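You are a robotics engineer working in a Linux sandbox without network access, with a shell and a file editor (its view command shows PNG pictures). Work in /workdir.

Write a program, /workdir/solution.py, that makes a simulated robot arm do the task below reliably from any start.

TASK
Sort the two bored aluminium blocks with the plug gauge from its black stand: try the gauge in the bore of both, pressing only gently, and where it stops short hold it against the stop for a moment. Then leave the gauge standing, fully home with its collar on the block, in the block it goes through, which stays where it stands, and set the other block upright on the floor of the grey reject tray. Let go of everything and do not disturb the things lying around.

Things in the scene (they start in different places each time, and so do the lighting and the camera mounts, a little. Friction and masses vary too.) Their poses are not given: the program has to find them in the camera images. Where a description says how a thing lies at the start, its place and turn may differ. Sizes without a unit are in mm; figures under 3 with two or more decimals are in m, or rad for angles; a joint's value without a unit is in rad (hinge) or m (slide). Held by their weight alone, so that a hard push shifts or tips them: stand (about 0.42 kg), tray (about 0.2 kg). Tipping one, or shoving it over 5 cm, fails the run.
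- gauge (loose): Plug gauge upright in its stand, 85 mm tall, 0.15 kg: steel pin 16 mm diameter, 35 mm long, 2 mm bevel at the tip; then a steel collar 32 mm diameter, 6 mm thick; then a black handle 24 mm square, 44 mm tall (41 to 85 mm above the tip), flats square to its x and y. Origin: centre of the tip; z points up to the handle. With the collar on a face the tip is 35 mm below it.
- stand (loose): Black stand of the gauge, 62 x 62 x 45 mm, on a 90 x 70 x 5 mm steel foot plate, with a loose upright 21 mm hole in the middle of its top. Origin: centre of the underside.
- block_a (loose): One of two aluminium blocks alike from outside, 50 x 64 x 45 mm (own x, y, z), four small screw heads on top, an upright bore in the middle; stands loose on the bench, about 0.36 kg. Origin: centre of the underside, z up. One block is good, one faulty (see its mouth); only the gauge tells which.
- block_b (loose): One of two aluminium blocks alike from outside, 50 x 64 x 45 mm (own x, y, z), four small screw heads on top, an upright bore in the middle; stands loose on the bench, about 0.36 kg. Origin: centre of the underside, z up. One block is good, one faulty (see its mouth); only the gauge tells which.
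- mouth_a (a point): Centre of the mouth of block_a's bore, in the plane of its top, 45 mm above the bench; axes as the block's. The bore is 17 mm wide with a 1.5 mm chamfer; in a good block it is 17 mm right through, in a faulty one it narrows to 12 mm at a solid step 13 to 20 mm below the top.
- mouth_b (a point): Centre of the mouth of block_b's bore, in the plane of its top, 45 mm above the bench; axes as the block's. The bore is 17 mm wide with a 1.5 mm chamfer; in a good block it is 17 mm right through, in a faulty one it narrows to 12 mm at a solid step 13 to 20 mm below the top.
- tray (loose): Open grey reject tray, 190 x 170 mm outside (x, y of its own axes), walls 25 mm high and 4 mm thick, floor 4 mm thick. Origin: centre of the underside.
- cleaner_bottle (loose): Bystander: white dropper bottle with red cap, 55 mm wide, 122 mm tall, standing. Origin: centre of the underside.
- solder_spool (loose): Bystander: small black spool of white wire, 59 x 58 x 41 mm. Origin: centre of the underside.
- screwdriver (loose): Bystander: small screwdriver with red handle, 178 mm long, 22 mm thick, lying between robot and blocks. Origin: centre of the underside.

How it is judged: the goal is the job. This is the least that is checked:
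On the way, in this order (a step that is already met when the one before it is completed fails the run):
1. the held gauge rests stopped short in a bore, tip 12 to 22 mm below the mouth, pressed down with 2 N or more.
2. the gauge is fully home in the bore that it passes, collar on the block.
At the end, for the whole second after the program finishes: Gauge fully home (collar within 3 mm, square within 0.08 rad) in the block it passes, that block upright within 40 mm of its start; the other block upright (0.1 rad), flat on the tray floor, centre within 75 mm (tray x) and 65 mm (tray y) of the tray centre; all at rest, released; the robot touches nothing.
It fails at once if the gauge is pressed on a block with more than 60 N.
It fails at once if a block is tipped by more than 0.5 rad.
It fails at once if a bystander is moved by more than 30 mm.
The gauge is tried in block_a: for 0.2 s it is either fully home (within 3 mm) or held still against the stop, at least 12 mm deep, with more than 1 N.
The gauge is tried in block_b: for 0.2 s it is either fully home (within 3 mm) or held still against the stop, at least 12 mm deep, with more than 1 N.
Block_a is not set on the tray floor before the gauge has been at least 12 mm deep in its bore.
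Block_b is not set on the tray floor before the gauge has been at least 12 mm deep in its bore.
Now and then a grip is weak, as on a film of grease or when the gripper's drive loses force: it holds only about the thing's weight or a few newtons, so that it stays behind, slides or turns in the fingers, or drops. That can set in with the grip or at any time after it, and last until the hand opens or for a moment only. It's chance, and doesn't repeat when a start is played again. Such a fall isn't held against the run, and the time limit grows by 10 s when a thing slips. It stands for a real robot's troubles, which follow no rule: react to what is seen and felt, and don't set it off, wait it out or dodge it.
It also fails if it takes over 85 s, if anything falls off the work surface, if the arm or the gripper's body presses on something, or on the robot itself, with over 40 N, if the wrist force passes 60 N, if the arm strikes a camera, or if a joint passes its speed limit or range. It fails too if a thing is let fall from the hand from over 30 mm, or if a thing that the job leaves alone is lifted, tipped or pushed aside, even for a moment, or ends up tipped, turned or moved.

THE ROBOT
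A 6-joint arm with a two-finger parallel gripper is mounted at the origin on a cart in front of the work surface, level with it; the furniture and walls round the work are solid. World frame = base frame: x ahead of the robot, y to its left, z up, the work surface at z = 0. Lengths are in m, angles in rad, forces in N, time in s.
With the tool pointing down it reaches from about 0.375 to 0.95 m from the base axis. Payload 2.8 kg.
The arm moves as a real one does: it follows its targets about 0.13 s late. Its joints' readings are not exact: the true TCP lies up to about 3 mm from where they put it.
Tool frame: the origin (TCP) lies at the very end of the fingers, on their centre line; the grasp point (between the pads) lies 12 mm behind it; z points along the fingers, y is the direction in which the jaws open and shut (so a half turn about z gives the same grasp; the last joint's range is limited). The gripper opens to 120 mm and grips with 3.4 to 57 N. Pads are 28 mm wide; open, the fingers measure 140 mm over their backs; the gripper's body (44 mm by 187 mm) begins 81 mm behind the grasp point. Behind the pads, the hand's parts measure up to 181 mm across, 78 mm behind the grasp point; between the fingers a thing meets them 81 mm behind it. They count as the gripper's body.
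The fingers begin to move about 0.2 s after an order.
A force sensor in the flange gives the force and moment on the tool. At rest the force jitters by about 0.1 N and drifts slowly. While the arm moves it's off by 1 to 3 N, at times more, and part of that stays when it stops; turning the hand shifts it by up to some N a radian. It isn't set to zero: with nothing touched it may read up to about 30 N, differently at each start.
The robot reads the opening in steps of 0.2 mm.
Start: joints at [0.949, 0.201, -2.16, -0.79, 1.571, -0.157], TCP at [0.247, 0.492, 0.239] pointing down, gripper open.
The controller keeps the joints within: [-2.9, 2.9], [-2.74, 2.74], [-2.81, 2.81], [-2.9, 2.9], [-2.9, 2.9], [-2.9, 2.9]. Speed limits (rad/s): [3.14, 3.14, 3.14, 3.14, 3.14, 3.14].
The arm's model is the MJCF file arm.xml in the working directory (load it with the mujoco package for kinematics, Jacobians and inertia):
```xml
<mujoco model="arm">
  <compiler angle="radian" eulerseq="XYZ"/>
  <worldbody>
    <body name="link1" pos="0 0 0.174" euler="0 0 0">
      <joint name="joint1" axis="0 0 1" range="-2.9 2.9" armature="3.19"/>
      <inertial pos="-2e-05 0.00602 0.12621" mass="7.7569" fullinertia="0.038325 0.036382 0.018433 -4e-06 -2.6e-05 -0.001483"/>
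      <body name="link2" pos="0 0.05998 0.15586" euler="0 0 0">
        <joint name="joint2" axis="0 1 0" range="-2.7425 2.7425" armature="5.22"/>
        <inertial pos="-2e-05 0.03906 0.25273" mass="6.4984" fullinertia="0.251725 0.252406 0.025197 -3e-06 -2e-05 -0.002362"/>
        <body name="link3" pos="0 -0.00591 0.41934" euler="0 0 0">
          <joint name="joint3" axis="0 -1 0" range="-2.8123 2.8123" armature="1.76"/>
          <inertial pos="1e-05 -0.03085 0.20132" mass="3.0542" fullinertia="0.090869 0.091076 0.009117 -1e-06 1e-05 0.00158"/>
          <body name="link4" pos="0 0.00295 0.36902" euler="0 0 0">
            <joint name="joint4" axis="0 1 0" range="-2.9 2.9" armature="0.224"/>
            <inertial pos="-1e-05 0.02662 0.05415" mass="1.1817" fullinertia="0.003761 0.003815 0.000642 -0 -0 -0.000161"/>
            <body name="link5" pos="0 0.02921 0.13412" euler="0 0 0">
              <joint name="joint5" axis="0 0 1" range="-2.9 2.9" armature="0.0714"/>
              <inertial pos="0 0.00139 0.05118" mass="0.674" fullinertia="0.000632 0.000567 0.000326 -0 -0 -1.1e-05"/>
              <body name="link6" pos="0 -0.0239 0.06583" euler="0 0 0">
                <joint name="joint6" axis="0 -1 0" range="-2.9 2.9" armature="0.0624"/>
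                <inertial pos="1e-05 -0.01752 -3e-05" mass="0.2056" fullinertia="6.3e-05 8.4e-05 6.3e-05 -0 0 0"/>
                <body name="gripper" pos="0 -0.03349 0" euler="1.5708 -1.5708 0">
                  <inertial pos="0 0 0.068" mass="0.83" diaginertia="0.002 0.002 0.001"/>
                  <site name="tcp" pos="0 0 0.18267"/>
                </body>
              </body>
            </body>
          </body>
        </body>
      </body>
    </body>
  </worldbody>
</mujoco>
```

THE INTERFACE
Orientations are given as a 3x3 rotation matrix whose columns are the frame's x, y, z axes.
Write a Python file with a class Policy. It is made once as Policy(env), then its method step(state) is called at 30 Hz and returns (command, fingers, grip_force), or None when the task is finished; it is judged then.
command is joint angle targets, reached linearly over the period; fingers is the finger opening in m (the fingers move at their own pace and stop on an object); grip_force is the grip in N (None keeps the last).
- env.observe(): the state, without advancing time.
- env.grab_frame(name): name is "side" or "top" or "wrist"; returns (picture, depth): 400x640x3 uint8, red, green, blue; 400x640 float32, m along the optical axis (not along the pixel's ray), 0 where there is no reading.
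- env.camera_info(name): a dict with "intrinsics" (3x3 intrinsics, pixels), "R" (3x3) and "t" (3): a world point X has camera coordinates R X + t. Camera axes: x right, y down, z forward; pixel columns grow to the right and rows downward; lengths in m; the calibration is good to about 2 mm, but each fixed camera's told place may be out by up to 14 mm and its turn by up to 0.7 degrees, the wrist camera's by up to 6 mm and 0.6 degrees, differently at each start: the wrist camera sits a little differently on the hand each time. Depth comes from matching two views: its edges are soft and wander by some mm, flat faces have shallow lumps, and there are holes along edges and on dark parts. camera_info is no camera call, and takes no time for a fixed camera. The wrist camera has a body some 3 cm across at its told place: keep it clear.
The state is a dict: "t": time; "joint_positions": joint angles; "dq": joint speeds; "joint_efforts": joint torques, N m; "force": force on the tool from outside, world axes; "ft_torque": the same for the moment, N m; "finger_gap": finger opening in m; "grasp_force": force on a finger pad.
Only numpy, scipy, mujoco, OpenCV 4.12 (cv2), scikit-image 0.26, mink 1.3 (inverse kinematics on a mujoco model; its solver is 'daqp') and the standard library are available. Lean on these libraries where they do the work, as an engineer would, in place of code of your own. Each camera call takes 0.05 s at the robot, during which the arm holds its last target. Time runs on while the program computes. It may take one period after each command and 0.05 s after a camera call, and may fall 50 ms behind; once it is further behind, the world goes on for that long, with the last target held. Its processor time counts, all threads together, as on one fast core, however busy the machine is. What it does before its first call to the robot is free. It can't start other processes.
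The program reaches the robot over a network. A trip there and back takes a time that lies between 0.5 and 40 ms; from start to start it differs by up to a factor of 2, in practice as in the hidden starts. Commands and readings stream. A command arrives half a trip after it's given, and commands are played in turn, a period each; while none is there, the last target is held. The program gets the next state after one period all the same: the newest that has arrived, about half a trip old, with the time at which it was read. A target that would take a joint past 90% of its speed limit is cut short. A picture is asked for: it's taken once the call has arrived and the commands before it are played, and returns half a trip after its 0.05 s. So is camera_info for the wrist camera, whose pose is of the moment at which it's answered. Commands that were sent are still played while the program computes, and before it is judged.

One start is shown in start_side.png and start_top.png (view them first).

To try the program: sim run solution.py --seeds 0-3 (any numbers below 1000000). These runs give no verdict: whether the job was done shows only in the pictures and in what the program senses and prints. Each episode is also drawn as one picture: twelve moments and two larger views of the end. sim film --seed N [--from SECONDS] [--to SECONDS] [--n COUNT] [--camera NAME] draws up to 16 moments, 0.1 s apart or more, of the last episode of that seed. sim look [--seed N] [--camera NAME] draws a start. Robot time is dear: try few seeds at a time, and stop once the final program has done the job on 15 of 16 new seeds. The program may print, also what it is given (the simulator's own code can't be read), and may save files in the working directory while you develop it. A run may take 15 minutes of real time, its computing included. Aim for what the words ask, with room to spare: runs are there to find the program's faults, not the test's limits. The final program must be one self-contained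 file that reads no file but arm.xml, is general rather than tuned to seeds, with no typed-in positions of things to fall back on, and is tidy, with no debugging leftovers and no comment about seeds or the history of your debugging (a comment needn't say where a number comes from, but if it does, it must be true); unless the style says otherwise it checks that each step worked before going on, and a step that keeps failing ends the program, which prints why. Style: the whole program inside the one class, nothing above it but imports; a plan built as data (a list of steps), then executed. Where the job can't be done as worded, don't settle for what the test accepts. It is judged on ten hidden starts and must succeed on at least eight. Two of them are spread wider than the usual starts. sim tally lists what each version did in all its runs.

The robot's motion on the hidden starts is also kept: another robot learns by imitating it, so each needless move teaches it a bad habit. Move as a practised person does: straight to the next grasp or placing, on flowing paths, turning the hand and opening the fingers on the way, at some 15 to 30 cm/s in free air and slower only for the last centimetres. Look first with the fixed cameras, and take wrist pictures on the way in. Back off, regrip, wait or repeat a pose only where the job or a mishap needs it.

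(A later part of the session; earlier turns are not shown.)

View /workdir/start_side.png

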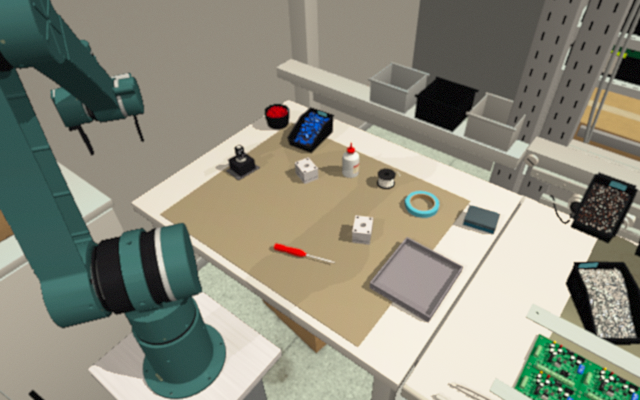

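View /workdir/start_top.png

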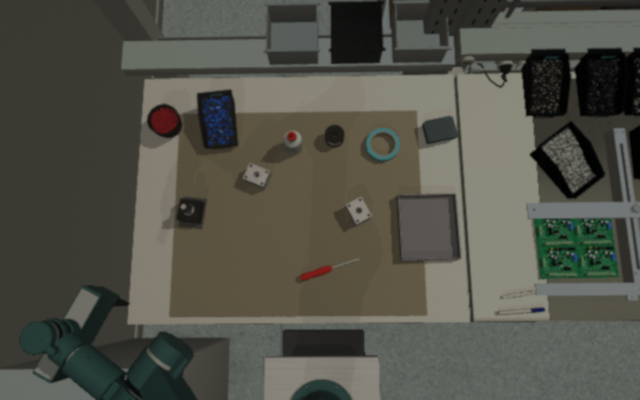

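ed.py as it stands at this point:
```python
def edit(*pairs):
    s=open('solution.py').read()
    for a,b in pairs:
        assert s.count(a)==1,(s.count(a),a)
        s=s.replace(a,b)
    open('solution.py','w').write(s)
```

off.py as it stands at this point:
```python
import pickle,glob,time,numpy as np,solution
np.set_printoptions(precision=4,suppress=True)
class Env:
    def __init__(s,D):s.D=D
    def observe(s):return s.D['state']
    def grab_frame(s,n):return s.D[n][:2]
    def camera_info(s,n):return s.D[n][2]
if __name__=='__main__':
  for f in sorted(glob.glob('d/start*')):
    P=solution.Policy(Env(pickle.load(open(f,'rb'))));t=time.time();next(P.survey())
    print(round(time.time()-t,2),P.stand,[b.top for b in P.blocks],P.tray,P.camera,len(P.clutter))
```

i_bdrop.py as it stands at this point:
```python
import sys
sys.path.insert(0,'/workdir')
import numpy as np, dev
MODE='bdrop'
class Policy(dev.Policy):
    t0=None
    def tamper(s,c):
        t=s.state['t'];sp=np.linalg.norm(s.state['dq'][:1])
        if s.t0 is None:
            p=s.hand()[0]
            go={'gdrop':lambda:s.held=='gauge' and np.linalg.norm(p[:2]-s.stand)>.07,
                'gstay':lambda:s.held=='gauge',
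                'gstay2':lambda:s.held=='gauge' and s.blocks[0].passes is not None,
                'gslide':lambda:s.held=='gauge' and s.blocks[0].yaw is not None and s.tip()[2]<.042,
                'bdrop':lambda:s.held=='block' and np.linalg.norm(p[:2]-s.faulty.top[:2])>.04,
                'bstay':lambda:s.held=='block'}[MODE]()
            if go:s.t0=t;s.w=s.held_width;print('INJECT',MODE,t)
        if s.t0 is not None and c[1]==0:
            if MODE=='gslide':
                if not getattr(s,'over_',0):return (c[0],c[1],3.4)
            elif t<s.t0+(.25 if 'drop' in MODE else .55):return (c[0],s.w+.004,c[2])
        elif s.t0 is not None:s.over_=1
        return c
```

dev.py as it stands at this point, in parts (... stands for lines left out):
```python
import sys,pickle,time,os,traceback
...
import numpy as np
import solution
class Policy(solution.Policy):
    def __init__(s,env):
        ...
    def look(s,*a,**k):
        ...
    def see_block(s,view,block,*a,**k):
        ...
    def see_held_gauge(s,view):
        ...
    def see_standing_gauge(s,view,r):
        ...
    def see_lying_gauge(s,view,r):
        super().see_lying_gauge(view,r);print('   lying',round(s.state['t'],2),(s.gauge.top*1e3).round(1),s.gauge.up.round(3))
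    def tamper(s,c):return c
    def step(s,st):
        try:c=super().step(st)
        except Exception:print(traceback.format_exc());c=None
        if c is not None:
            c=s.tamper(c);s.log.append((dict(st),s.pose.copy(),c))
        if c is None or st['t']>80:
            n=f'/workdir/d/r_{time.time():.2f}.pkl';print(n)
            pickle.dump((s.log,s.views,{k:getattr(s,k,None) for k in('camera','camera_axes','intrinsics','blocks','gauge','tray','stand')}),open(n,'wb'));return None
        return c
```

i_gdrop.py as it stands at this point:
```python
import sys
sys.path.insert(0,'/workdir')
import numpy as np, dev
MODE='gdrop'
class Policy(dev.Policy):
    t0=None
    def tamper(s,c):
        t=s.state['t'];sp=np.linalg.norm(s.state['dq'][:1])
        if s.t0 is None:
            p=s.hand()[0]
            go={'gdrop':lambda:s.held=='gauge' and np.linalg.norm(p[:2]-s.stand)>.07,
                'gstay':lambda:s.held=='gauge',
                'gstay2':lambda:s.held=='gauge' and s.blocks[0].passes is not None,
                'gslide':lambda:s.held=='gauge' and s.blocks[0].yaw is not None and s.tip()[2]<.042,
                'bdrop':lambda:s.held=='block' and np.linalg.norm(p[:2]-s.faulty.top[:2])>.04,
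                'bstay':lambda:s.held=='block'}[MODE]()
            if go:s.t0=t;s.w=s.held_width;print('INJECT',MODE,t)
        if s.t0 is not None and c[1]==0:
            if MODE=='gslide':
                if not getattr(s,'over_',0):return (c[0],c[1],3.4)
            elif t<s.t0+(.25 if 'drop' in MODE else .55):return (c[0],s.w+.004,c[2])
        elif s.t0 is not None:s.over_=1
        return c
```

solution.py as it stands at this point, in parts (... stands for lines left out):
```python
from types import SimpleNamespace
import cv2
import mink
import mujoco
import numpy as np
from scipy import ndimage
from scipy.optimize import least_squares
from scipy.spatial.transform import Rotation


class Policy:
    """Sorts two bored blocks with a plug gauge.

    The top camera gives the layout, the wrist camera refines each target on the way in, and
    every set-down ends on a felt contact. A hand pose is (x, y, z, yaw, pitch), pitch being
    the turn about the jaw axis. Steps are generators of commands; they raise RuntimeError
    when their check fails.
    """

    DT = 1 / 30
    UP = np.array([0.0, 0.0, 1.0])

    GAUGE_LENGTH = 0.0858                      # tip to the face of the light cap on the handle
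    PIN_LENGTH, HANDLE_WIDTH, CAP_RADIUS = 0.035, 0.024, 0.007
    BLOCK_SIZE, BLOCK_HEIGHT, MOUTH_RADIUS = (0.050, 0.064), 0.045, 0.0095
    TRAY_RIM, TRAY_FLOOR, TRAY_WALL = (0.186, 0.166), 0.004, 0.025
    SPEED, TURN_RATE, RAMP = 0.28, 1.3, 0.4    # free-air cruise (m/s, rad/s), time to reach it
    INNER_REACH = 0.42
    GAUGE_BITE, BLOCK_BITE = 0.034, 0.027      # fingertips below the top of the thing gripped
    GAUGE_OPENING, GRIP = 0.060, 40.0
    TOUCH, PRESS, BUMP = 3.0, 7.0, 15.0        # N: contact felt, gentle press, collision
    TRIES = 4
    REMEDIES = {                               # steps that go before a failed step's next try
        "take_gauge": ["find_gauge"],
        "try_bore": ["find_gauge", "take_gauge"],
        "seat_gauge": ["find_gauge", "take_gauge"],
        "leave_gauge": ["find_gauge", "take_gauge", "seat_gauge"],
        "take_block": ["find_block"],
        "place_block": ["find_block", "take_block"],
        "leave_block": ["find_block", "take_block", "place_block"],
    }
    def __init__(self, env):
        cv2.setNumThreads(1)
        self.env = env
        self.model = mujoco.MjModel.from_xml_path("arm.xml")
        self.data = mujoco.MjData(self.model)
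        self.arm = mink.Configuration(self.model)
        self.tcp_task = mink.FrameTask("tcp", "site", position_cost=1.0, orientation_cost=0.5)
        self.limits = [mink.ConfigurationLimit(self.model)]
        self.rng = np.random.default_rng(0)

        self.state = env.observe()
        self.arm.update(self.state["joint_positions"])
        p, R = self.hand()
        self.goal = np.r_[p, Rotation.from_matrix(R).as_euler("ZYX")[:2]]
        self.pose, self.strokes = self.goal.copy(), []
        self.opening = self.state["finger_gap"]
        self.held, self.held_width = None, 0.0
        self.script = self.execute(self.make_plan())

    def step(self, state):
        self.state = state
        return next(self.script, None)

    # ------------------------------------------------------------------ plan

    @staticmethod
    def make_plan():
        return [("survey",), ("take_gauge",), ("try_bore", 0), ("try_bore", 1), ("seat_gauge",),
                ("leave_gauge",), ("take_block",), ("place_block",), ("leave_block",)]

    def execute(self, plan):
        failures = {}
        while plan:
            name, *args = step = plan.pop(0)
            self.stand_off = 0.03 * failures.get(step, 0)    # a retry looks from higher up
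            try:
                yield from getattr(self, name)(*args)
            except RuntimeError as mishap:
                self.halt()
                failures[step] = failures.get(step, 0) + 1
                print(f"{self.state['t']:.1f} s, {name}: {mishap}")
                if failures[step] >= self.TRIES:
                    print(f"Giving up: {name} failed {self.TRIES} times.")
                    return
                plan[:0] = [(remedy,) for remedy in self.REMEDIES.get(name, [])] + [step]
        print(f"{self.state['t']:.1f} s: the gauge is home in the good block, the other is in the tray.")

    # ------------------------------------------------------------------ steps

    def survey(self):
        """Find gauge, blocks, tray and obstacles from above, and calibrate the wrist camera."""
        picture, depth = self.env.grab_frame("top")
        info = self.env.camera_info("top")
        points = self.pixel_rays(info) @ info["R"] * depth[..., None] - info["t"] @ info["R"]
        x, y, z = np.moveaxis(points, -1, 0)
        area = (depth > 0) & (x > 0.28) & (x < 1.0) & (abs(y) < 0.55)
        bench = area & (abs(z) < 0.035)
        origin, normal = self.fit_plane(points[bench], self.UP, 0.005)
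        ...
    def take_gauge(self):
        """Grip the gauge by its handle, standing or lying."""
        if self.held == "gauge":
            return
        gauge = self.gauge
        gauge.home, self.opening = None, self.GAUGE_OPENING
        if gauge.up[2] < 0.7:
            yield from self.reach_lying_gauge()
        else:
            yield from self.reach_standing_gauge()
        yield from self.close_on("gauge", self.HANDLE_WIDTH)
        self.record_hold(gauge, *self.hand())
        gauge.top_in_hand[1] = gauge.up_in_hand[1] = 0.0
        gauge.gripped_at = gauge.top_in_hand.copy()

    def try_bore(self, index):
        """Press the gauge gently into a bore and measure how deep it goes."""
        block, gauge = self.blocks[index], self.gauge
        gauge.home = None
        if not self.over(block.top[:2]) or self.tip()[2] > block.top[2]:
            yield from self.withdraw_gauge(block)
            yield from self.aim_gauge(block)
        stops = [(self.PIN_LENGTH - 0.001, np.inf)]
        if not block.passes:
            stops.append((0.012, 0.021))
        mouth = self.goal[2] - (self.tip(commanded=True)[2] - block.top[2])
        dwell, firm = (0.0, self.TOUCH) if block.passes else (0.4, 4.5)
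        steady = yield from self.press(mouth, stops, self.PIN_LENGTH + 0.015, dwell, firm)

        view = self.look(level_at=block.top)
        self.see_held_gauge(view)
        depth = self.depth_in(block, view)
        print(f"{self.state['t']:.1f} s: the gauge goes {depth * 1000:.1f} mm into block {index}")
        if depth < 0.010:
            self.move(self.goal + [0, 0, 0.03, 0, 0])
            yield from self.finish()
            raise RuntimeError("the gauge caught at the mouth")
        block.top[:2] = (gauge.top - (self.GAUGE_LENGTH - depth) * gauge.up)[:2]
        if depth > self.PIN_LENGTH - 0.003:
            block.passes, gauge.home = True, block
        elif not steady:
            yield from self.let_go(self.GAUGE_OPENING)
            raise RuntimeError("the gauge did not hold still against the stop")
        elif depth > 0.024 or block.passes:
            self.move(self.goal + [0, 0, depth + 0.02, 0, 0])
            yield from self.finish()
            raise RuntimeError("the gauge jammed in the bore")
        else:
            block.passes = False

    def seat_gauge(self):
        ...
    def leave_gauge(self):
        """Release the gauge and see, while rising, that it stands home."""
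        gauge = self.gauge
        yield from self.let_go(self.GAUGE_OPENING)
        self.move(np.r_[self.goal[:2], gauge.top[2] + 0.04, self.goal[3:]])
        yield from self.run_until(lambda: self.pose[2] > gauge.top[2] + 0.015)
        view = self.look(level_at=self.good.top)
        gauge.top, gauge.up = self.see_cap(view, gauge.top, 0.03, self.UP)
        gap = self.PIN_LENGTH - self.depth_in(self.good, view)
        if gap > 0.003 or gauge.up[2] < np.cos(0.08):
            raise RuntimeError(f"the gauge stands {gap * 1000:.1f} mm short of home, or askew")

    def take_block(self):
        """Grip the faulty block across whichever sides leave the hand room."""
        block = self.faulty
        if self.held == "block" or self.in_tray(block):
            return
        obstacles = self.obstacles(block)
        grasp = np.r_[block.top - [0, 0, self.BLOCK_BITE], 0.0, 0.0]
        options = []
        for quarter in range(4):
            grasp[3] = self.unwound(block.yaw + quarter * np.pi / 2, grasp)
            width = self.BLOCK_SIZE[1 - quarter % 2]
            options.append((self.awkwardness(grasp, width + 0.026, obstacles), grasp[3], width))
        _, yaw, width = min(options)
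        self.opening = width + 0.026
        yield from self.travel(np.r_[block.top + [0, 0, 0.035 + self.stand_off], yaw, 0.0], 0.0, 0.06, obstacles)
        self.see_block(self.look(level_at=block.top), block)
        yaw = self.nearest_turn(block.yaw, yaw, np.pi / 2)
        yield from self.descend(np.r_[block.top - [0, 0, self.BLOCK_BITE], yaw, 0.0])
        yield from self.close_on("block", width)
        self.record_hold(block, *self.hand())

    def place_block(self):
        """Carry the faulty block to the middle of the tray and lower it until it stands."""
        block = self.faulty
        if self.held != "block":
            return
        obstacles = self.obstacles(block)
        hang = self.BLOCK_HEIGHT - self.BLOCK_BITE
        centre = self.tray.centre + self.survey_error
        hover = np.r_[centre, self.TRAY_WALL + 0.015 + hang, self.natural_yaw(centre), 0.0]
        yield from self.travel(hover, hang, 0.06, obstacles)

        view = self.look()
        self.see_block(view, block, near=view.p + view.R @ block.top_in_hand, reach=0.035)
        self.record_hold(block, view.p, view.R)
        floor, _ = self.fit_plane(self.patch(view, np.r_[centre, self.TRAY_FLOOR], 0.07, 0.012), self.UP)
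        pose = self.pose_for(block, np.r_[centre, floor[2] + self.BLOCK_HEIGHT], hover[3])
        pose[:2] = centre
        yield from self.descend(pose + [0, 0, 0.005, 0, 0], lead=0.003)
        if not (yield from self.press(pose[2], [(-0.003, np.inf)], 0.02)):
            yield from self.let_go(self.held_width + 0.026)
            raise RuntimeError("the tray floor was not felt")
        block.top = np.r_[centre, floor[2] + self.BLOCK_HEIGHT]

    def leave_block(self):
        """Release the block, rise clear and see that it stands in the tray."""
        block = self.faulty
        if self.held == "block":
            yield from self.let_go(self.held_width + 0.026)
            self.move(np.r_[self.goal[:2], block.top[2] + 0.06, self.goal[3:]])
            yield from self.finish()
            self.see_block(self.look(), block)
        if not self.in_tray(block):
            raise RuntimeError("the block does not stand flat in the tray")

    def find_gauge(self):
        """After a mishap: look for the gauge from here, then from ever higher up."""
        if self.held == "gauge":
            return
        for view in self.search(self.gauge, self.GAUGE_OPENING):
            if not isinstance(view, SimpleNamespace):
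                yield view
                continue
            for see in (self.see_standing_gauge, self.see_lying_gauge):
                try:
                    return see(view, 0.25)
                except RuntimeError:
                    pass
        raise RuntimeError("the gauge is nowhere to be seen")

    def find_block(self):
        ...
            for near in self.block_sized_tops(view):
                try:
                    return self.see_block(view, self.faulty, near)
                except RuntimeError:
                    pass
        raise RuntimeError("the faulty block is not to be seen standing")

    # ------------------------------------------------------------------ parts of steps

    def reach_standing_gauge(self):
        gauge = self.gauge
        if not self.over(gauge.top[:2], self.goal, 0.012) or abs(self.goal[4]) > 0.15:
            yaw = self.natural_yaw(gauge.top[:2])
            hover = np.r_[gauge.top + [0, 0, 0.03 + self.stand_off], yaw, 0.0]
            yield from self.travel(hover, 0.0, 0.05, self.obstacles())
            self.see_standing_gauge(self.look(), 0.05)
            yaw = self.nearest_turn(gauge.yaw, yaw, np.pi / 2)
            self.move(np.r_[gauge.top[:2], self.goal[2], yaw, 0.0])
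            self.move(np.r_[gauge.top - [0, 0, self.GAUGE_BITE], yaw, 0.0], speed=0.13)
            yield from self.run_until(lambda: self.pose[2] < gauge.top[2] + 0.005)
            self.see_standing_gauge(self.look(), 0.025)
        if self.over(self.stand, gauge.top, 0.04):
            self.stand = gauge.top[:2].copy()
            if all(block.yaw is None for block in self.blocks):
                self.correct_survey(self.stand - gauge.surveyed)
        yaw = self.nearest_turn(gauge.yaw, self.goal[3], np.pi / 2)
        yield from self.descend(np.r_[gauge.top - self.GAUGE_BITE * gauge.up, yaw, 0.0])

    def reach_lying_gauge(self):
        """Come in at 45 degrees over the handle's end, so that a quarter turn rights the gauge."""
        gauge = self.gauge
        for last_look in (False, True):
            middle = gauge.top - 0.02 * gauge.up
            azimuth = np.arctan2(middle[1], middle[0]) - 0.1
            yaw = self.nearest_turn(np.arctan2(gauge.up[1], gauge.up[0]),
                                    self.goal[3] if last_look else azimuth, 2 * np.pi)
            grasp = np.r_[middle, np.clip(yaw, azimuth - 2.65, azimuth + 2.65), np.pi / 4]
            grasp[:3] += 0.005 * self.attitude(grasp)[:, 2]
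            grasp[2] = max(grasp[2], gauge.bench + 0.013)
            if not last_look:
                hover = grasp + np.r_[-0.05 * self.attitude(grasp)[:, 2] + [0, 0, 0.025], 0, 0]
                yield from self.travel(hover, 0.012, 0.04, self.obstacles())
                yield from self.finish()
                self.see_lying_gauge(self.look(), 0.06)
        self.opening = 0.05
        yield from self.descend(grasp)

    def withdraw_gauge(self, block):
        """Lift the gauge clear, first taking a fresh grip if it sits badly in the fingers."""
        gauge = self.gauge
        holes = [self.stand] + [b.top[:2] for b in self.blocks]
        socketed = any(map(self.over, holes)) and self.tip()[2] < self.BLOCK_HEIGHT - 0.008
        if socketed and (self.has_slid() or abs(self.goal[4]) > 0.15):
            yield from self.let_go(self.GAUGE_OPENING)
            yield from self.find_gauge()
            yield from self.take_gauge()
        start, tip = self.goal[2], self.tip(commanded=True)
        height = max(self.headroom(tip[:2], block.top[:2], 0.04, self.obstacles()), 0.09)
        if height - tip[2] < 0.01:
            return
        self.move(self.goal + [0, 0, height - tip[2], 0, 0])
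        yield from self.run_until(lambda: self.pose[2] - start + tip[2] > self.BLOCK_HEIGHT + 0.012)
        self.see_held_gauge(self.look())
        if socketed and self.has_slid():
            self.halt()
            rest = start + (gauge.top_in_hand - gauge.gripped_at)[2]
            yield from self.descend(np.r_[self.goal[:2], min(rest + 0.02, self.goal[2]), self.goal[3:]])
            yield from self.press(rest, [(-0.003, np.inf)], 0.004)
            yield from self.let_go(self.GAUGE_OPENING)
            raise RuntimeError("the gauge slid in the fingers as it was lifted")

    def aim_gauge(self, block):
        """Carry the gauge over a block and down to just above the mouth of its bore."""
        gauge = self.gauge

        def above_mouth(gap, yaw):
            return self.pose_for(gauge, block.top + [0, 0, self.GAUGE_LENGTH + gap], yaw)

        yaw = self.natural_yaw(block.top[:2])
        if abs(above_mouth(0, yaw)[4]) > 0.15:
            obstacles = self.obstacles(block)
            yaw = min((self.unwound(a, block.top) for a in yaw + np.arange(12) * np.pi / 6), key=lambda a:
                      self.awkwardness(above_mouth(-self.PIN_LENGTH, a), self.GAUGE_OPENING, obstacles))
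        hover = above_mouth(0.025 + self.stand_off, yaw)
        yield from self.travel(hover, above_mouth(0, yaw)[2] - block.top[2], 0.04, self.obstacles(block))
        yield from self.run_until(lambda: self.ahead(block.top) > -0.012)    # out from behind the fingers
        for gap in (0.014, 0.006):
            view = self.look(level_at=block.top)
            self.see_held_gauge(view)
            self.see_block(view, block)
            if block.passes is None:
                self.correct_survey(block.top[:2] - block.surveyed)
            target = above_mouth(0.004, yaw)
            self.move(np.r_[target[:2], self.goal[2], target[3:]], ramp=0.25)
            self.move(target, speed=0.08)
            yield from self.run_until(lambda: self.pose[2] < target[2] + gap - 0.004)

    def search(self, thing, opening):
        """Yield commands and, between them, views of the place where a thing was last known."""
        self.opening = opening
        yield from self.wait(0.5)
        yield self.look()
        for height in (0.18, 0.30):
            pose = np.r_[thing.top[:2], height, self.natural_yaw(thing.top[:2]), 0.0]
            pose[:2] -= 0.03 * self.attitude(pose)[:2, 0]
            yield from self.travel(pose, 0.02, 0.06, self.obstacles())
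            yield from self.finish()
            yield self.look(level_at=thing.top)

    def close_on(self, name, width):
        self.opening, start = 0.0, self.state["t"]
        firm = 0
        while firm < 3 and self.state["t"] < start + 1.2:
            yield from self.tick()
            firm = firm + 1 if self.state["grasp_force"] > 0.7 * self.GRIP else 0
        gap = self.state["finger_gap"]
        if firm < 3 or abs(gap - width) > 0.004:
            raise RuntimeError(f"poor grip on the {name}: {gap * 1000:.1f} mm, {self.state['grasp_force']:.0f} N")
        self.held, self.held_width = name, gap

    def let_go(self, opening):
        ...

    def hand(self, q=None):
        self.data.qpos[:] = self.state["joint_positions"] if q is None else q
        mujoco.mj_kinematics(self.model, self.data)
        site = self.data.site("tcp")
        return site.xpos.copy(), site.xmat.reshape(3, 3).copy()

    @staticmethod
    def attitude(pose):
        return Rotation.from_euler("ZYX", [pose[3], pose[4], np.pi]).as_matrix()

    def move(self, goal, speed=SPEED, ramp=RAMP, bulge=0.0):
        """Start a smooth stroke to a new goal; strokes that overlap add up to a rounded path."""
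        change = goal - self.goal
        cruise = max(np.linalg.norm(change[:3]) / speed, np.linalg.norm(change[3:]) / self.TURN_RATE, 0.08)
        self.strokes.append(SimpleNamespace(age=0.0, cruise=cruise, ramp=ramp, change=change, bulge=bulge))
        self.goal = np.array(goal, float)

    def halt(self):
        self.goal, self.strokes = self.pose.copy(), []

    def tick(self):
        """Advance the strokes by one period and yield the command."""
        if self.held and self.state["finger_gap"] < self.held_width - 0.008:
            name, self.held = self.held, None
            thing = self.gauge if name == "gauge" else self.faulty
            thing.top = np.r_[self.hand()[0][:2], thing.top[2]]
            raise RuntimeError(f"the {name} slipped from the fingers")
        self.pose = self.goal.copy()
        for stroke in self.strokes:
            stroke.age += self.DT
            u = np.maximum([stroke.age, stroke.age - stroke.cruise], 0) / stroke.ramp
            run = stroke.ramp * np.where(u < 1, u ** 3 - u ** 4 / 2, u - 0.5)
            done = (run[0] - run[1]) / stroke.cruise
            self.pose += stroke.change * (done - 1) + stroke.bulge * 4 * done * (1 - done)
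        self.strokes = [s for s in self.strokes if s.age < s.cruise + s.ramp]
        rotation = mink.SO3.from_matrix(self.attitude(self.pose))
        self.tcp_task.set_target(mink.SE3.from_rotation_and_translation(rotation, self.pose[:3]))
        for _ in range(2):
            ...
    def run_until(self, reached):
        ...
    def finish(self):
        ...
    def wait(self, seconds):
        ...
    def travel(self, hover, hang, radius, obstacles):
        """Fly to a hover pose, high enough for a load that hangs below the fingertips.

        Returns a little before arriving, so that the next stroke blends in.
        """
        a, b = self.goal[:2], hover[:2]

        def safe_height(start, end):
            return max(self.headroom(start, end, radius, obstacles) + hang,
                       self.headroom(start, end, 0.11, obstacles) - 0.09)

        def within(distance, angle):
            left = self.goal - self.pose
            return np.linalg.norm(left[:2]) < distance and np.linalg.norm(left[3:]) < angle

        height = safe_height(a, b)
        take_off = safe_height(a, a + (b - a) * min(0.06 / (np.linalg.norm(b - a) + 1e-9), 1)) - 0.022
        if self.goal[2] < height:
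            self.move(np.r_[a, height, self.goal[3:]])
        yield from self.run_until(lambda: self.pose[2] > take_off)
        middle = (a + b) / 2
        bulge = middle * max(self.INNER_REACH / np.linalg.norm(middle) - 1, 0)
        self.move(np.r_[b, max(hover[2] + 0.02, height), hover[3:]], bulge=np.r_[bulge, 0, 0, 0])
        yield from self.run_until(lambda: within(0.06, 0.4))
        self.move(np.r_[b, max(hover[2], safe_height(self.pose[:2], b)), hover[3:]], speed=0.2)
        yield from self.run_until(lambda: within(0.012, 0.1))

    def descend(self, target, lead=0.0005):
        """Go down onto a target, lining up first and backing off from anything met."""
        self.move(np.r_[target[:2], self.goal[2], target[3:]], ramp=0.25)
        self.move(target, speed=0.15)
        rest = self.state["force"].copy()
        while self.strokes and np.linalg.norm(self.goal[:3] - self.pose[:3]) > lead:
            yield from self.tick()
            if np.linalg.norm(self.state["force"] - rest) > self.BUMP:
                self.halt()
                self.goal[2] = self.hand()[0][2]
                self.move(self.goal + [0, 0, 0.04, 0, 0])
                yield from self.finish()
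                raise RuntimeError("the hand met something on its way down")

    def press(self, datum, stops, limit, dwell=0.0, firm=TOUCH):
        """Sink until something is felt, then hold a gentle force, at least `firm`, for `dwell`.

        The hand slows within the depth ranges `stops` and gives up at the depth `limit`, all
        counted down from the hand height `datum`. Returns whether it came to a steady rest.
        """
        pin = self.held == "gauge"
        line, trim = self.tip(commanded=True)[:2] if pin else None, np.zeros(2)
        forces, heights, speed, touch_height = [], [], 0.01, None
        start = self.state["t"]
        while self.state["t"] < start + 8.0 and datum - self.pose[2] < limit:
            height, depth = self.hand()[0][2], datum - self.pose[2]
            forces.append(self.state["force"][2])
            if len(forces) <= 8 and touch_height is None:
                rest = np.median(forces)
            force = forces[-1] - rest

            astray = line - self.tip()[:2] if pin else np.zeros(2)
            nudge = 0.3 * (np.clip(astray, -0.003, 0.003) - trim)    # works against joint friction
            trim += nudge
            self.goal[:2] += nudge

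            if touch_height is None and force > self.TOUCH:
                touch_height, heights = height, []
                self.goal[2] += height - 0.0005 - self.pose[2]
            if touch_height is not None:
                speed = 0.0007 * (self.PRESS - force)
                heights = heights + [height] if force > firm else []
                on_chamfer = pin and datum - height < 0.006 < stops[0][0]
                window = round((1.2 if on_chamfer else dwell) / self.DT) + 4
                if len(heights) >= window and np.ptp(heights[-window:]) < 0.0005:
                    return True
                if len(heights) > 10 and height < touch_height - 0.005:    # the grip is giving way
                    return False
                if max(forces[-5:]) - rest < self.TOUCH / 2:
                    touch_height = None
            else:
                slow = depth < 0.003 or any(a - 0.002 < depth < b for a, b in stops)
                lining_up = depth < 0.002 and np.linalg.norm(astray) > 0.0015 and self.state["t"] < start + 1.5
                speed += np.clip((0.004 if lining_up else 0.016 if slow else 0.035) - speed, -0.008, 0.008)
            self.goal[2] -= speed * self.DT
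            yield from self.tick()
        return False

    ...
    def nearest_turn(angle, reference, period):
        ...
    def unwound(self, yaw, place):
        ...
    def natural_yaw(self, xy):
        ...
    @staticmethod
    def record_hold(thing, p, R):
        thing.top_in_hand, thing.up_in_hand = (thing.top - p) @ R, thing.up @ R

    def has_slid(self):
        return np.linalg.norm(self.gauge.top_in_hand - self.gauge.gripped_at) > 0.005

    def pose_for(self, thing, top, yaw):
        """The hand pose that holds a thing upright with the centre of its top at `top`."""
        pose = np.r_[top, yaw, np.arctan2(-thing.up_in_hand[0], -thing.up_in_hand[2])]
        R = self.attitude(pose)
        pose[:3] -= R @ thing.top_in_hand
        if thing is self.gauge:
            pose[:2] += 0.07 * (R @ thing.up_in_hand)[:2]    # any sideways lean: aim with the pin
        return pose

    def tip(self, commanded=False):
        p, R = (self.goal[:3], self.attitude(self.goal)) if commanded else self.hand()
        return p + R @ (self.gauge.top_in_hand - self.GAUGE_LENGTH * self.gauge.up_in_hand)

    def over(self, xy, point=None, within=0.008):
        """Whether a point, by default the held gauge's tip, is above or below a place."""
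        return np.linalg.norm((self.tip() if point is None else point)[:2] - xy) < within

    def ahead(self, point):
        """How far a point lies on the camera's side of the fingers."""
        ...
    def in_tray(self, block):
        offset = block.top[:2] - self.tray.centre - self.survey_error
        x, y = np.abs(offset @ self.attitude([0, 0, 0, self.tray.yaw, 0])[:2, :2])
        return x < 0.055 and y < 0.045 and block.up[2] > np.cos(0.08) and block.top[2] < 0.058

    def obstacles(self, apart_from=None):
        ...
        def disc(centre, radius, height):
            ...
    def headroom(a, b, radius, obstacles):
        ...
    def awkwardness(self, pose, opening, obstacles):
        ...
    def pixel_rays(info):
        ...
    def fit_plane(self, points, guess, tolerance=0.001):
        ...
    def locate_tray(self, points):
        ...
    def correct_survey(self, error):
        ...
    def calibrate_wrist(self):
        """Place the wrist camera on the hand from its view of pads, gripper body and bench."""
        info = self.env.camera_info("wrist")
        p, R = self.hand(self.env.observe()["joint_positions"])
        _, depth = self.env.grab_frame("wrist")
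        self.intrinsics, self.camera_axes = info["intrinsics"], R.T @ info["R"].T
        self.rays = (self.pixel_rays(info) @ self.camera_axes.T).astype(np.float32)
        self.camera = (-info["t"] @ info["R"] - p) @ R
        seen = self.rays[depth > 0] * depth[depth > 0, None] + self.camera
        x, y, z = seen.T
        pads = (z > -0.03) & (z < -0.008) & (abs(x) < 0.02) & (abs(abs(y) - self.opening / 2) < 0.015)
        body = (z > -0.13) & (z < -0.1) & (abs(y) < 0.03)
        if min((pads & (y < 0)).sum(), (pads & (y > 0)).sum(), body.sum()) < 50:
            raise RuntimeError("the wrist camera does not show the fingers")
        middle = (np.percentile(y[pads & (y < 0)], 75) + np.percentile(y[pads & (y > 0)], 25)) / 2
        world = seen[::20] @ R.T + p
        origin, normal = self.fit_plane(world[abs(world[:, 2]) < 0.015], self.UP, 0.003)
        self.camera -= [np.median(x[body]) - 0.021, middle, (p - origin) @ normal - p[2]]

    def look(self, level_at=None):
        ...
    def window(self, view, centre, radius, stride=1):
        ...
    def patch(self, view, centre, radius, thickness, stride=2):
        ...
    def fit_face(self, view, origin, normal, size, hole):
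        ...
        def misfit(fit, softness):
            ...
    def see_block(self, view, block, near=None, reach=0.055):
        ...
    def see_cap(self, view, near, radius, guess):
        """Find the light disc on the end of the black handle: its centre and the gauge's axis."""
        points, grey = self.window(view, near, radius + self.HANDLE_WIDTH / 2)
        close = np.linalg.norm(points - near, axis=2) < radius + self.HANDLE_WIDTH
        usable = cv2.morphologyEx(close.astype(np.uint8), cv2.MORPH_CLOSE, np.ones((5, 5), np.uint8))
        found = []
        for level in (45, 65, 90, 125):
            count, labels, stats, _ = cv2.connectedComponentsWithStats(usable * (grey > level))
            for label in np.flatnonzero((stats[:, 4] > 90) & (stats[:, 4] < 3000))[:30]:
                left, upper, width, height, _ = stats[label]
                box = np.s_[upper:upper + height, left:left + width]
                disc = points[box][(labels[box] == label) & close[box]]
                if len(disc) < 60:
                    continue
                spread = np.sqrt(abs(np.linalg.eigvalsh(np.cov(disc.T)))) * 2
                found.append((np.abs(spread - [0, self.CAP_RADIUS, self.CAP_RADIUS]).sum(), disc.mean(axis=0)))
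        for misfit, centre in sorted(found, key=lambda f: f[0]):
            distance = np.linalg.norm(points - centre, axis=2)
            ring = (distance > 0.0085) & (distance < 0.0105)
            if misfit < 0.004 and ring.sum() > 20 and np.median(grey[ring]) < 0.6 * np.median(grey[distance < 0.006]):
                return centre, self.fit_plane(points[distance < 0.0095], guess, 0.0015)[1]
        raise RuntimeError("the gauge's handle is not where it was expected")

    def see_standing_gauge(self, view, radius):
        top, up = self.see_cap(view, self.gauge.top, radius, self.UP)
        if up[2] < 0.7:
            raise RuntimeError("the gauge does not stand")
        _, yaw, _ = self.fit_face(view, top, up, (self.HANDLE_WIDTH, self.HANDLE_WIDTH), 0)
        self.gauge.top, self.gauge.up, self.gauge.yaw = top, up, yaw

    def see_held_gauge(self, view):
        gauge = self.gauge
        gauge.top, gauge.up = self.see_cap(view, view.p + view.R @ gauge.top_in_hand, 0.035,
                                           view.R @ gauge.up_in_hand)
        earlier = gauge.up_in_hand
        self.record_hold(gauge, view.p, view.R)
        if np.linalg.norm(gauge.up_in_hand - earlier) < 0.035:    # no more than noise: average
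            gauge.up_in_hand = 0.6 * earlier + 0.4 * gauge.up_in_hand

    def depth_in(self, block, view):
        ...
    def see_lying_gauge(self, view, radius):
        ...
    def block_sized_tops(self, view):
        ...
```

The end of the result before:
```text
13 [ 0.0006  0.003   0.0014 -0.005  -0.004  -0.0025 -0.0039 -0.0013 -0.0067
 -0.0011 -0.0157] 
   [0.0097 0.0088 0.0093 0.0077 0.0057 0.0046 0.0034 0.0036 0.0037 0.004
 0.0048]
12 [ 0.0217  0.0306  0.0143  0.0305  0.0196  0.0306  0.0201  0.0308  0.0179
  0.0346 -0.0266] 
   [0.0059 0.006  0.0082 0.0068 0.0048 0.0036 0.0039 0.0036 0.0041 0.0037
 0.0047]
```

```bash
cd /workdir; python - <<'E'
from ed import edit
s=open('solution.py').read()
def between(a,b):
    i=s.index(a);return s[i:s.index(b,i)]
edit(
("""(x, y, z, yaw, pitch), pitch being
    the turn about the jaw axis. Steps""","""(x, y, z, yaw, pitch, roll), pitch
    being the turn about the jaw axis. Steps"""),
("""as_euler("ZYX")[:2]]""","""as_euler("ZYX")[:2], 0.0]"""),
("""        self.held, self.held_width = None, 0.0
""","""        self.held, self.held_width, self.stand_off = None, 0.0, 0.0
"""),
("plan[:0] = [(remedy,) for remedy in self.REMEDIES.get(name, [])] + [step]",
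 "plan[:0] = [(remedy,) for remedy in [\"settle\"] + self.REMEDIES.get(name, [])] + [step]"),
("        gauge.top_in_hand[1] = gauge.up_in_hand[1] = 0.0\n","        gauge.top_in_hand[1] = 0.0    # the jaws centre it\n"),
(between("        mouth = self.goal[2] - (self.tip","        block.top[:2] = (gauge"),
"""        dwell, firm = (0.0, self.TOUCH) if block.passes else (0.4, 4.5)
        for _ in range(3):
            mouth = self.goal[2] - (self.tip(commanded=True)[2] - block.top[2])
            steady = yield from self.press(mouth, stops, self.PIN_LENGTH + 0.015, dwell, firm)
            view = self.look(level_at=block.top)
            self.see_held_gauge(view)
            depth = self.depth_in(block, view)
            print(f"{self.state['t']:.1f} s: the gauge goes {depth * 1000:.1f} mm into block {index}")
            if depth > 0.010:
                break
            self.see_block(view, block)
            self.move(self.above_mouth(block, 0.004, self.goal[3]))
            yield from self.finish()
        else:
            raise RuntimeError("the gauge keeps catching at the mouth")

"""),
("""            self.move(self.goal + [0, 0, depth + 0.02, 0, 0])
""","""            self.rise(depth + 0.02)
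"""),
("""        self.move(np.r_[self.goal[:2], gauge.top[2] + 0.04, self.goal[3:]])
""","""        self.rise(gauge.top[2] + 0.04 - self.goal[2])
"""),
("""        grasp = np.r_[block.top - [0, 0, self.BLOCK_BITE], 0.0, 0.0]
        options = []
        for quarter in range(4):
            grasp[3] = self.unwound(block.yaw + quarter * np.pi / 2, grasp)
            width""","""        options = []
        for quarter in range(4):
            grasp = self.grasp_pose(block, self.BLOCK_BITE, self.unwound(block.yaw + quarter * np.pi / 2, block.top))
            width"""),
("""        yield from self.travel(np.r_[block.top + [0, 0, 0.035 + self.stand_off], yaw, 0.0], 0.0, 0.06, obstacles)
""","""        yield from self.travel(self.grasp_pose(block, -0.035 - self.stand_off, yaw), 0.0, 0.06, obstacles)
"""),
("self.descend(np.r_[block.top - [0, 0, self.BLOCK_BITE], yaw, 0.0])","self.descend(self.grasp_pose(block, self.BLOCK_BITE, yaw))"),
("self.natural_yaw(centre), 0.0]","self.natural_yaw(centre), 0, 0]"),
("""        pose[:2] = centre
        yield from self.descend(pose + [0, 0, 0.005, 0, 0], lead=0.003)
        if not (yield from self.press(pose[2], [""","""        datum = pose[2]
        pose[:3] = *centre, datum + 0.005
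        yield from self.descend(pose, lead=0.003)
        if not (yield from self.press(datum, ["""),
("""            self.move(np.r_[self.goal[:2], block.top[2] + 0.06, self.goal[3:]])
""","""            self.rise(block.top[2] + 0.06 - self.goal[2])
"""),
(between("    def find_gauge(self)","    # ------------------------------------------------------------------ parts"),
'''    def settle(self):
        """After a mishap: let things come to rest, and the fingers tell whether they are empty."""
        try:
            yield from self.wait(0.4)
        except RuntimeError as mishap:
            print(f"{self.state['t']:.1f} s: {mishap}")

    def find_gauge(self):
        if self.held != "gauge":
            yield from self.search(self.gauge, self.GAUGE_OPENING, "gauge", lambda view: [
                (self.see_standing_gauge, 0.25), (self.see_lying_gauge, 0.25)])

    def find_block(self):
        if self.held != "block":
            yield from self.search(self.faulty, 0.09, "faulty block", lambda view: [
                (self.see_block, self.faulty, near) for near in self.block_sized_tops(view)])

'''),
(between("    def reach_standing_gauge","        if self.over(self.stand, gauge.top"),
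'''    def reach_standing_gauge(self):
        gauge = self.gauge
        if not self.over(gauge.top[:2], self.goal, 0.012) or self.slanted(self.goal):
            yaw = self.natural_yaw(gauge.top[:2])
            yield from self.travel(self.grasp_pose(gauge, -0.03 - self.stand_off, yaw), 0.0, 0.05, self.obstacles())
            self.see_standing_gauge(self.look(), 0.05)
            grasp = self.grasp_pose(gauge, self.GAUGE_BITE, self.nearest_turn(gauge.yaw, yaw, np.pi / 2))
            self.move(np.r_[grasp[:2], self.goal[2], grasp[3:]])
            self.move(grasp, speed=0.13)
            yield from self.run_until(lambda: self.pose[2] < gauge.top[2] + 0.005)
            self.see_standing_gauge(self.look(), 0.025)
'''),
("self.descend(np.r_[gauge.top - self.GAUGE_BITE * gauge.up, yaw, 0.0])","self.descend(self.grasp_pose(gauge, self.GAUGE_BITE, yaw))"),
("azimuth + 2.65), np.pi / 4]","azimuth + 2.65), np.pi / 4, 0]"),
("[0, 0, 0.025], 0, 0]","[0, 0, 0.025], 0, 0, 0]"),
("(self.has_slid() or abs(self.goal[4]) > 0.15):","(self.has_slid() or self.slanted(self.goal)):"),
("self.move(self.goal + [0, 0, height - tip[2], 0, 0])","self.rise(height - tip[2])"),
(between("        gauge = self.gauge\n\n        def above_mouth","        yield from self.run_until(lambda: self.ahead"),
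"""        yaw, obstacles = self.natural_yaw(block.top[:2]), self.obstacles(block)
        if self.slanted(self.above_mouth(block, 0, yaw)):
            homes = [self.above_mouth(block, -self.PIN_LENGTH, self.unwound(angle, block.top))
                     for angle in yaw + np.arange(12) * np.pi / 6]
            yaw = min(homes, key=lambda pose: self.awkwardness(pose, self.GAUGE_OPENING, obstacles))[3]
        hang = self.above_mouth(block, 0, yaw)[2] - block.top[2]
        yield from self.travel(self.above_mouth(block, 0.025 + self.stand_off, yaw), hang, 0.04, obstacles)
"""),
("target = above_mouth(0.004, yaw)","target = self.above_mouth(block, 0.004, yaw)"),
(between("    def search(self","    def close_on"),
'''    def search(self, thing, opening, name, sightings):
        """Look for a lost thing from here, then from ever higher up, until a sighting succeeds."""
        self.opening = opening
        yield from self.wait(0.4)
        for height in (None, 0.18, 0.30):
            if height:
                pose = np.r_[thing.top[:2], height, self.natural_yaw(thing.top[:2]), 0, 0]
                pose[:2] -= 0.03 * self.attitude(pose)[:2, 0]
                yield from self.travel(pose, 0.02, 0.06, self.obstacles())
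                yield from self.finish()
            view = self.look()
            for see, *args in sightings(view):
                try:
                    return see(view, *args)
                except RuntimeError:
                    continue
        raise RuntimeError(f"the {name} is not to be seen in a pose that it can be picked up from")

'''),
("[pose[3], pose[4], np.pi]","[pose[3], pose[4], pose[5] + np.pi]"),
("""    def halt(self):""","""    def rise(self, height):
        self.move(self.goal + [0, 0, height, 0, 0, 0])

    def halt(self):"""),
("bulge=np.r_[bulge, 0, 0, 0]","bulge=np.r_[bulge, 0, 0, 0, 0]"),
("self.move(self.goal + [0, 0, 0.04, 0, 0])","self.rise(0.04)"),
("""            astray = line - self.tip()[:2] if pin else np.zeros(2)
            nudge = 0.3 * (np.clip(astray, -0.003, 0.003) - trim)    # works against joint friction
""","""            astray = line - self.tip(lead=0.15)[:2] if pin else np.zeros(2)
            nudge = 0.3 * (0.7 * np.clip(astray, -0.003, 0.003) - trim)    # works against joint friction
"""),
("""                on_chamfer = pin and datum - height < 0.006 < stops[0][0]
                window = round((1.2 if on_chamfer else dwell) / self.DT) + 4
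""","""                window = round(dwell / self.DT) + 4
"""),
("np.linalg.norm(astray) > 0.0015","np.linalg.norm(astray) > 0.0012"),
(between("    def pose_for(self","    def over(self"),
'''    @staticmethod
    def slanted(pose):
        return abs(pose[4]) > 0.2

    @staticmethod
    def grasp_pose(thing, bite, yaw):
        """The hand pose in line with a standing thing, its fingertips `bite` below the top."""
        x, y, z = Rotation.from_euler("z", -yaw).apply(thing.up)
        return np.r_[thing.top - bite * thing.up, yaw, np.arctan2(x, z), -np.arcsin(y)]

    def pose_for(self, thing, top, yaw):
        """The hand pose that holds a thing upright with the centre of its top at `top`."""
        x, y, z = thing.up_in_hand
        pose = np.r_[top, yaw, -np.arcsin(x), np.arctan2(-y, -z)]
        pose[:3] -= self.attitude(pose) @ thing.top_in_hand
        return pose

    def above_mouth(self, block, gap, yaw):
        return self.pose_for(self.gauge, block.top + [0, 0, self.GAUGE_LENGTH + gap], yaw)

    def tip(self, commanded=False, lead=0.0):
        """The held gauge's tip: where it is sent, or where it will be in `lead` seconds."""
        p, R = ((self.goal[:3], self.attitude(self.goal)) if commanded else
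                self.hand(self.state["joint_positions"] + lead * self.state["dq"]))
        return p + R @ (self.gauge.top_in_hand - self.GAUGE_LENGTH * self.gauge.up_in_hand)

'''),
("offset @ self.attitude([0, 0, 0, self.tray.yaw, 0])[:2, :2])","Rotation.from_euler(\"z\", -self.tray.yaw).apply(np.r_[offset, 0])[:2])"),
("block.top[2] < 0.058","block.top[2] < 0.06"),
("""        origin, normal = self.fit_plane(world[abs(world[:, 2]) < 0.015], self.UP, 0.003)
""","""        origin, normal = self.fit_plane(world[abs(world[:, 2]) < 0.015], self.UP)
        heights = (world - origin) @ normal
        origin += normal * np.percentile(heights[abs(heights) < 0.005], 90)    # the top of the mat
"""),
("""                return centre, self.fit_plane(points[distance < 0.0095], guess, 0.0015)[1]
""","""                return centre, self.handle_axis(points[distance < 0.011] - centre, guess)
"""),
("""    def see_standing_gauge(self""",'''    def handle_axis(self, offsets, guess):
        """The normal of the handle's end, allowing for the step up to the cap in its middle."""
        frame = Rotation.align_vectors(self.fit_plane(offsets, guess, 0.0015)[1], self.UP)[0]
        x, y, z = frame.inv().apply(offsets).T
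        rim = np.hypot(x, y) - self.CAP_RADIUS
        clean = (abs(rim) > 0.0007) & (abs(z) < 0.0025)
        terms = np.c_[x, y, np.ones_like(x), rim < 0]
        slope_x, slope_y, _, _ = np.linalg.lstsq(terms[clean], z[clean], rcond=None)[0]
        normal = frame.apply([-slope_x, -slope_y, 1])
        return normal / np.linalg.norm(normal)

    def see_standing_gauge(self'''),
("""        if np.linalg.norm(gauge.up_in_hand - earlier) < 0.035:    # no more than noise: average
            gauge.up_in_hand = 0.6 * earlier + 0.4 * gauge.up_in_hand
""","""        if np.linalg.norm(gauge.up_in_hand - earlier) < 0.015:    # no more than noise: average
            gauge.up_in_hand = (earlier + gauge.up_in_hand) / 2
"""),
)
d=open('dev.py').read()
d=d.replace("    def tamper(s,c):return c\n","""    def tamper(s,c):return c
    def press(s,datum,stops,*a,**k):
        g=super().press(datum,stops,*a,**k);line=s.tip(True)[:2] if s.held=='gauge' else None;E=[];t0=s.state['t']
        while True:
            try:c=next(g)
            except StopIteration as e:
                if E:E=np.array(E);print('   entry err',E[(E[:,0]>0)&(E[:,0]<3.5),1].max(initial=0).round(1),'max',E[E[:,0]>0,1].max(initial=0).round(1),'dur',round(s.state['t']-t0,2))
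                return e.value
            if line is not None:E.append(((datum-s.hand()[0][2])*1e3,np.linalg.norm(s.tip()[:2]-line)*1e3))
            yield c
""")
open('dev.py','w').write(d)
E
OMP_NUM_THREADS=1 python off.py | sed 's/.*yaw//'; rm d/r_*
sed -i 's/np.linalg.norm(p\[:2\]-s.stand)>.07/np.linalg.norm(p[:2]-s.stand)>.03/' inj.py; for m in gdrop gstay gstay2 gslide bdrop bstay; do sed "s/@@/$m/" inj.py > i_$m.py; done
sim run i_gdrop.py --seeds 6-7 ; sim run i_bdrop.py --seeds 4 | grep -v '  held'
```

```text
=np.float64(2.9321531433504733)) [ 0.0666  0.0099 -0.1644] 5312
=np.float64(0.20943951023931953)) [ 0.0685  0.005  -0.1638] 4413
=np.float64(3.036872898470133)) [ 0.0638  0.0057 -0.1623] 4920
=np.float64(0.10471975511965977)) [ 0.0675  0.0041 -0.1646] 4730
=np.float64(0.20943951023931953)) [ 0.0627  0.0059 -0.1671] 5248
=np.float64(0.0)) [ 0.06    0.0045 -0.1677] 4584
=np.float64(2.9321531433504733)) [ 0.0645  0.0041 -0.1615] 4900
=np.float64(0.20943951023931953)) [ 0.0641  0.0076 -0.164 ] 5051
seed 6: ran (37.07 s, 0.29 s of it while the program computed)
  peaks (forces smoothed over 0.04 s; joint_speed as a share of its limit): {'wrist_N': 21.93, 'joint_speed': 0.42}
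  printed:
       gauge 3.58 [ 536.6 -321.3   95.4] [-0.002 -0.061  0.998] 1.327
       gauge 4.03 [ 536.5 -320.8   94.7] [-0.006 -0.056  0.998] 1.308
       held 5.38 [ -0.2  -0.  -35.5] [ 0.004  0.    -1.   ]
    INJECT gdrop 5.8167
    6.4 s, try_bore: the gauge slipped from the fingers
       lying 8.17 [ 619.5 -128.1   15.1] [0.2  0.98 0.  ]
       lying 9.88 [ 620.7 -129.9   15.8] [0.192 0.981 0.   ]
    11.2 s, take_gauge: the hand met something on its way down
       lying 12.03 [ 621.7 -129.2   15.7] [0.207 0.978 0.   ]
       lying 12.7 [ 622.9 -129.9   15.7] [0.244 0.97  0.   ]
    14.4 s, try_bore: the gauge's handle is not where it was expected
       held 14.81 [ 22.3   0.6 -12.9] [ 0.72   0.087 -0.688]
       held 16.79 [ 22.4   0.7 -12.5] [ 0.727  0.107 -0.678]
       block 16.79 [635.1 -93.   44.2] 1.581 [-0.013  0.03   0.999]
       held 17.95 [ 22.4   0.7 -12.5] [ 0.726  0.105 -0.679]
       block 17.95 [644.7 -91.4  44. ] 1.799 [-0.008  0.004  1.   ]
       entry err 0.0 max 0.0 dur 1.63
       held 19.8 [ 22.5   0.7 -12.4] [ 0.739  0.09  -0.668]
    19.8 s: the gauge goes 0.1 mm into block 0
       block 19.8 [635.1 -95.7  44.7] 1.659 [-0.009  0.008  1.   ]
       entry err 0.0 max 0.0 dur 1.6
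       held 21.95 [ 22.5   0.7 -12.6] [ 0.729  0.099 -0.677]
    21.9 s: the gauge goes -0.0 mm into block 0
       block 21.95 [637.6 -95.2  45.4] 1.655 [-0.014 -0.029  0.999]
       entry err 3.5 max 3.5 dur 1.3
       held 23.8 [ 22.4   0.7 -12.4] [ 0.731  0.097 -0.675]
    23.8 s: the gauge goes 0.1 mm into block 0
       block 23.8 [639.7 -94.8  44.8] 1.68 [-0.005  0.012  1.   ]
    24.3 s, try_bore: the gauge keeps catching at the mouth
       held 24.96 [ 22.5   0.7 -12.4] [ 0.73   0.097 -0.676]
       held 25.74 [ 22.5   0.8 -12.3] [ 0.734  0.097 -0.673]
       block 25.74 [639.8 -88.8  44.5] 0.054 [0.009 0.002 1.   ]
       held 27.29 [ 22.4   0.7 -12.5] [ 0.725  0.11  -0.68 ]
       block 27.29 [641.4 -94.2  44.6] 1.719 [ 0.005 -0.015  1.   ]
       entry err 0.0 max 0.0 dur 1.27
       held 28.75 [ 22.4   0.7 -12.6] [ 0.724  0.105 -0.681]
    28.8 s: the gauge goes 0.1 mm into block 0
       block 28.75 [644.  -94.4  45. ] 1.679 [-0.013 -0.004  1.   ]
       entry err 4.5 max 4.5 dur 4.3
       held 33.6 [ 22.5   0.6 -12.6] [ 0.724  0.099 -0.682]
    33.6 s: the gauge goes 0.1 mm into block 0
       block 33.6 [647.8 -94.4  45.7] 1.681 [ 0.016 -0.052  0.999]
       entry err 5.2 max 5.2 dur 1.57
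       held 35.72 [ 22.5   0.6 -12.6] [ 0.728  0.096 -0.679]
    35.7 s: the gauge goes -0.0 mm into block 0
    35.7 s, try_bore: the face in view does not fit a block's top
    Giving up: try_bore failed 4 times.
    /workdir/d/r_1799222037.30.pkl
seed 7: ran (33.7 s, 0.16 s of it while the program computed)
  peaks (forces smoothed over 0.04 s; joint_speed as a share of its limit): {'wrist_N': 5.86, 'joint_speed': 0.68}
  printed:
       gauge 1.62 [495.3 327.9  95.3] [ 0.001 -0.006  1.   ] -0.047
       gauge 2.07 [493.2 329.5  96.4] [ 0.001 -0.011  1.   ] -0.049
       held 3.38 [ -1.4   0.1 -34.3] [ 0.006 -0.003 -1.   ]
    INJECT gdrop 3.8167
    4.4 s, try_bore: the gauge's handle is not where it was expected
    4.4 s: the gauge slipped from the fingers
       lying 4.86 [501.  156.8  16.4] [-0.349 -0.937  0.   ]
       lying 6.72 [501.2 155.2  16.8] [-0.305 -0.953  0.   ]
       held 8.38 [ 16.6   0.2 -16.1] [ 0.756  0.004 -0.654]
       held 10.39 [ 16.8   0.3 -15.9] [ 0.755  0.002 -0.656]
       block 10.39 [573.5 139.6  43.3] 0.862 [ 0.011 -0.015  1.   ]
       held 11.22 [ 16.9   0.4 -15.7] [ 0.759  0.016 -0.651]
       block 11.22 [574.2 139.6  42.9] 0.748 [0.022 0.015 1.   ]
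       entry err 1.0 max 1.5 dur 2.87
       held 14.27 [ 16.8   0.4 -15.9] [ 0.757  0.016 -0.653]
    14.3 s: the gauge goes 35.1 mm into block 0
       gauge 15.02 [574.9 140.2  94.4] [0.017 0.017 1.   ] 1.743
       gauge 16.21 [574.8 140.1  95.8] [ 0.009 -0.008  1.   ] 1.801
       gauge 16.66 [575.  139.5  96.4] [-0.007 -0.006  1.   ] 1.736
       held 17.98 [  0.7  -0.  -34. ] [ 0.007 -0.003 -1.   ]
       held 19.13 [  0.4   0.1 -34.1] [ 0.004 -0.003 -1.   ]
       block 19.13 [ 534.4 -108.    46.1] 0.583 [-0.    -0.005  1.   ]
       held 19.52 [  0.4   0.1 -34. ] [-0.    -0.002 -1.   ]
       block 19.52 [ 533.9 -107.4   46. ] 0.592 [ 0.003 -0.003  1.   ]
       entry err 0.3 max 1.3 dur 1.8
       held 21.54 [  0.3   0.1 -34. ] [-0.003 -0.002 -1.   ]
    21.5 s: the gauge goes 16.1 mm into block 1
       held 21.89 [  0.7  -0.  -34. ] [ 0.003 -0.002 -1.   ]
       held 23.18 [  0.3   0.1 -34. ] [-0.001 -0.005 -1.   ]
       block 23.18 [572.6 138.5  45.7] 0.729 [-0.006 -0.008  1.   ]
       held 23.53 [  0.4   0.1 -34. ] [-0.002 -0.005 -1.   ]
       block 23.53 [572.6 137.8  45.9] 0.72 [-0.001 -0.012  1.   ]
       entry err 1.3 max 1.4 dur 2.13
       held 25.88 [  0.3   0.1 -34. ] [-0.005 -0.005 -1.   ]
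    25.9 s: the gauge goes 34.9 mm into block 0
       block 27.79 [ 530.5 -108.6   46. ] 0.58 [-0.001  0.002  1.   ]
       block 30.38 [ 492.9 -304.3  101.9] 0.25 [ 0.006 -0.013  1.   ]
       block 32.4 [ 489.4 -338.7   48.9] 0.17 [ 0.006 -0.025  1.   ]
    32.4 s: the gauge is home in the good block, the other is in the tray.
    /workdir/d/r_1799222037.55.pkl
seed 6 drawn, picture: /workdir/pics/film_21_6.png
seed 7 drawn, picture: /workdir/pics/film_21_7.png
2 run
seed 4: ran (30.79 s, 0.08 s of it while the program computed)
  peaks (forces smoothed over 0.04 s; joint_speed as a share of its limit): {'wrist_N': 7.62, 'joint_speed': 0.38}
  printed:
       gauge 3.52 [ 517.1 -317.1   92. ] [-0.012 -0.073  0.997] 0.05
       gauge 4.0 [ 516.9 -315.    92.6] [-0.002 -0.064  0.998] 0.016
       block 6.11 [ 570.8 -175.2   43.3] 0.942 [-0.002  0.002  1.   ]
       block 6.53 [ 570.4 -174.9   43.1] 0.932 [-0.003  0.     1.   ]
       entry err 0.4 max 1.6 dur 3.1
    9.8 s: the gauge goes 35.1 mm into block 0
       block 11.32 [708.9 -16.1  42.5] 2.036 [0.001 0.    1.   ]
       block 11.78 [708.2 -17.7  42.6] 2.034 [-0.009 -0.003  1.   ]
       entry err 2.9 max 2.9 dur 2.7
    14.7 s: the gauge goes 16.5 mm into block 1
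       block 16.13 [ 567.3 -172.8   43.4] 0.954 [0.017 0.007 1.   ]
       block 16.56 [ 567.3 -172.5   42.7] 0.941 [0.01  0.003 1.   ]
       entry err 0.6 max 1.9 dur 2.13
    18.9 s: the gauge goes 35.2 mm into block 0
       block 20.68 [703.1 -16.3  42.8] 2.037 [ 0.002 -0.002  1.   ]
    INJECT bdrop 22.65
    23.2 s, place_block: the block slipped from the fingers
       block 24.07 [604.3 125.9  43.1] 2.279 [-0.002 -0.003  1.   ]
       block 24.56 [604.6 122.8  43.4] 2.268 [-0.004  0.002  1.   ]
       block 27.27 [511.8 339.3 103. ] 2.645 [0.008 0.007 1.   ]
       block 29.49 [501.3 373.1  47.3] 2.715 [0.008 0.006 1.   ]
    29.5 s: the gauge is home in the good block, the other is in the tray.
    /workdir/d/r_1799222159.39.pkl
seed 4 drawn, picture: /workdir/pics/film_22_4.png
1 run
```

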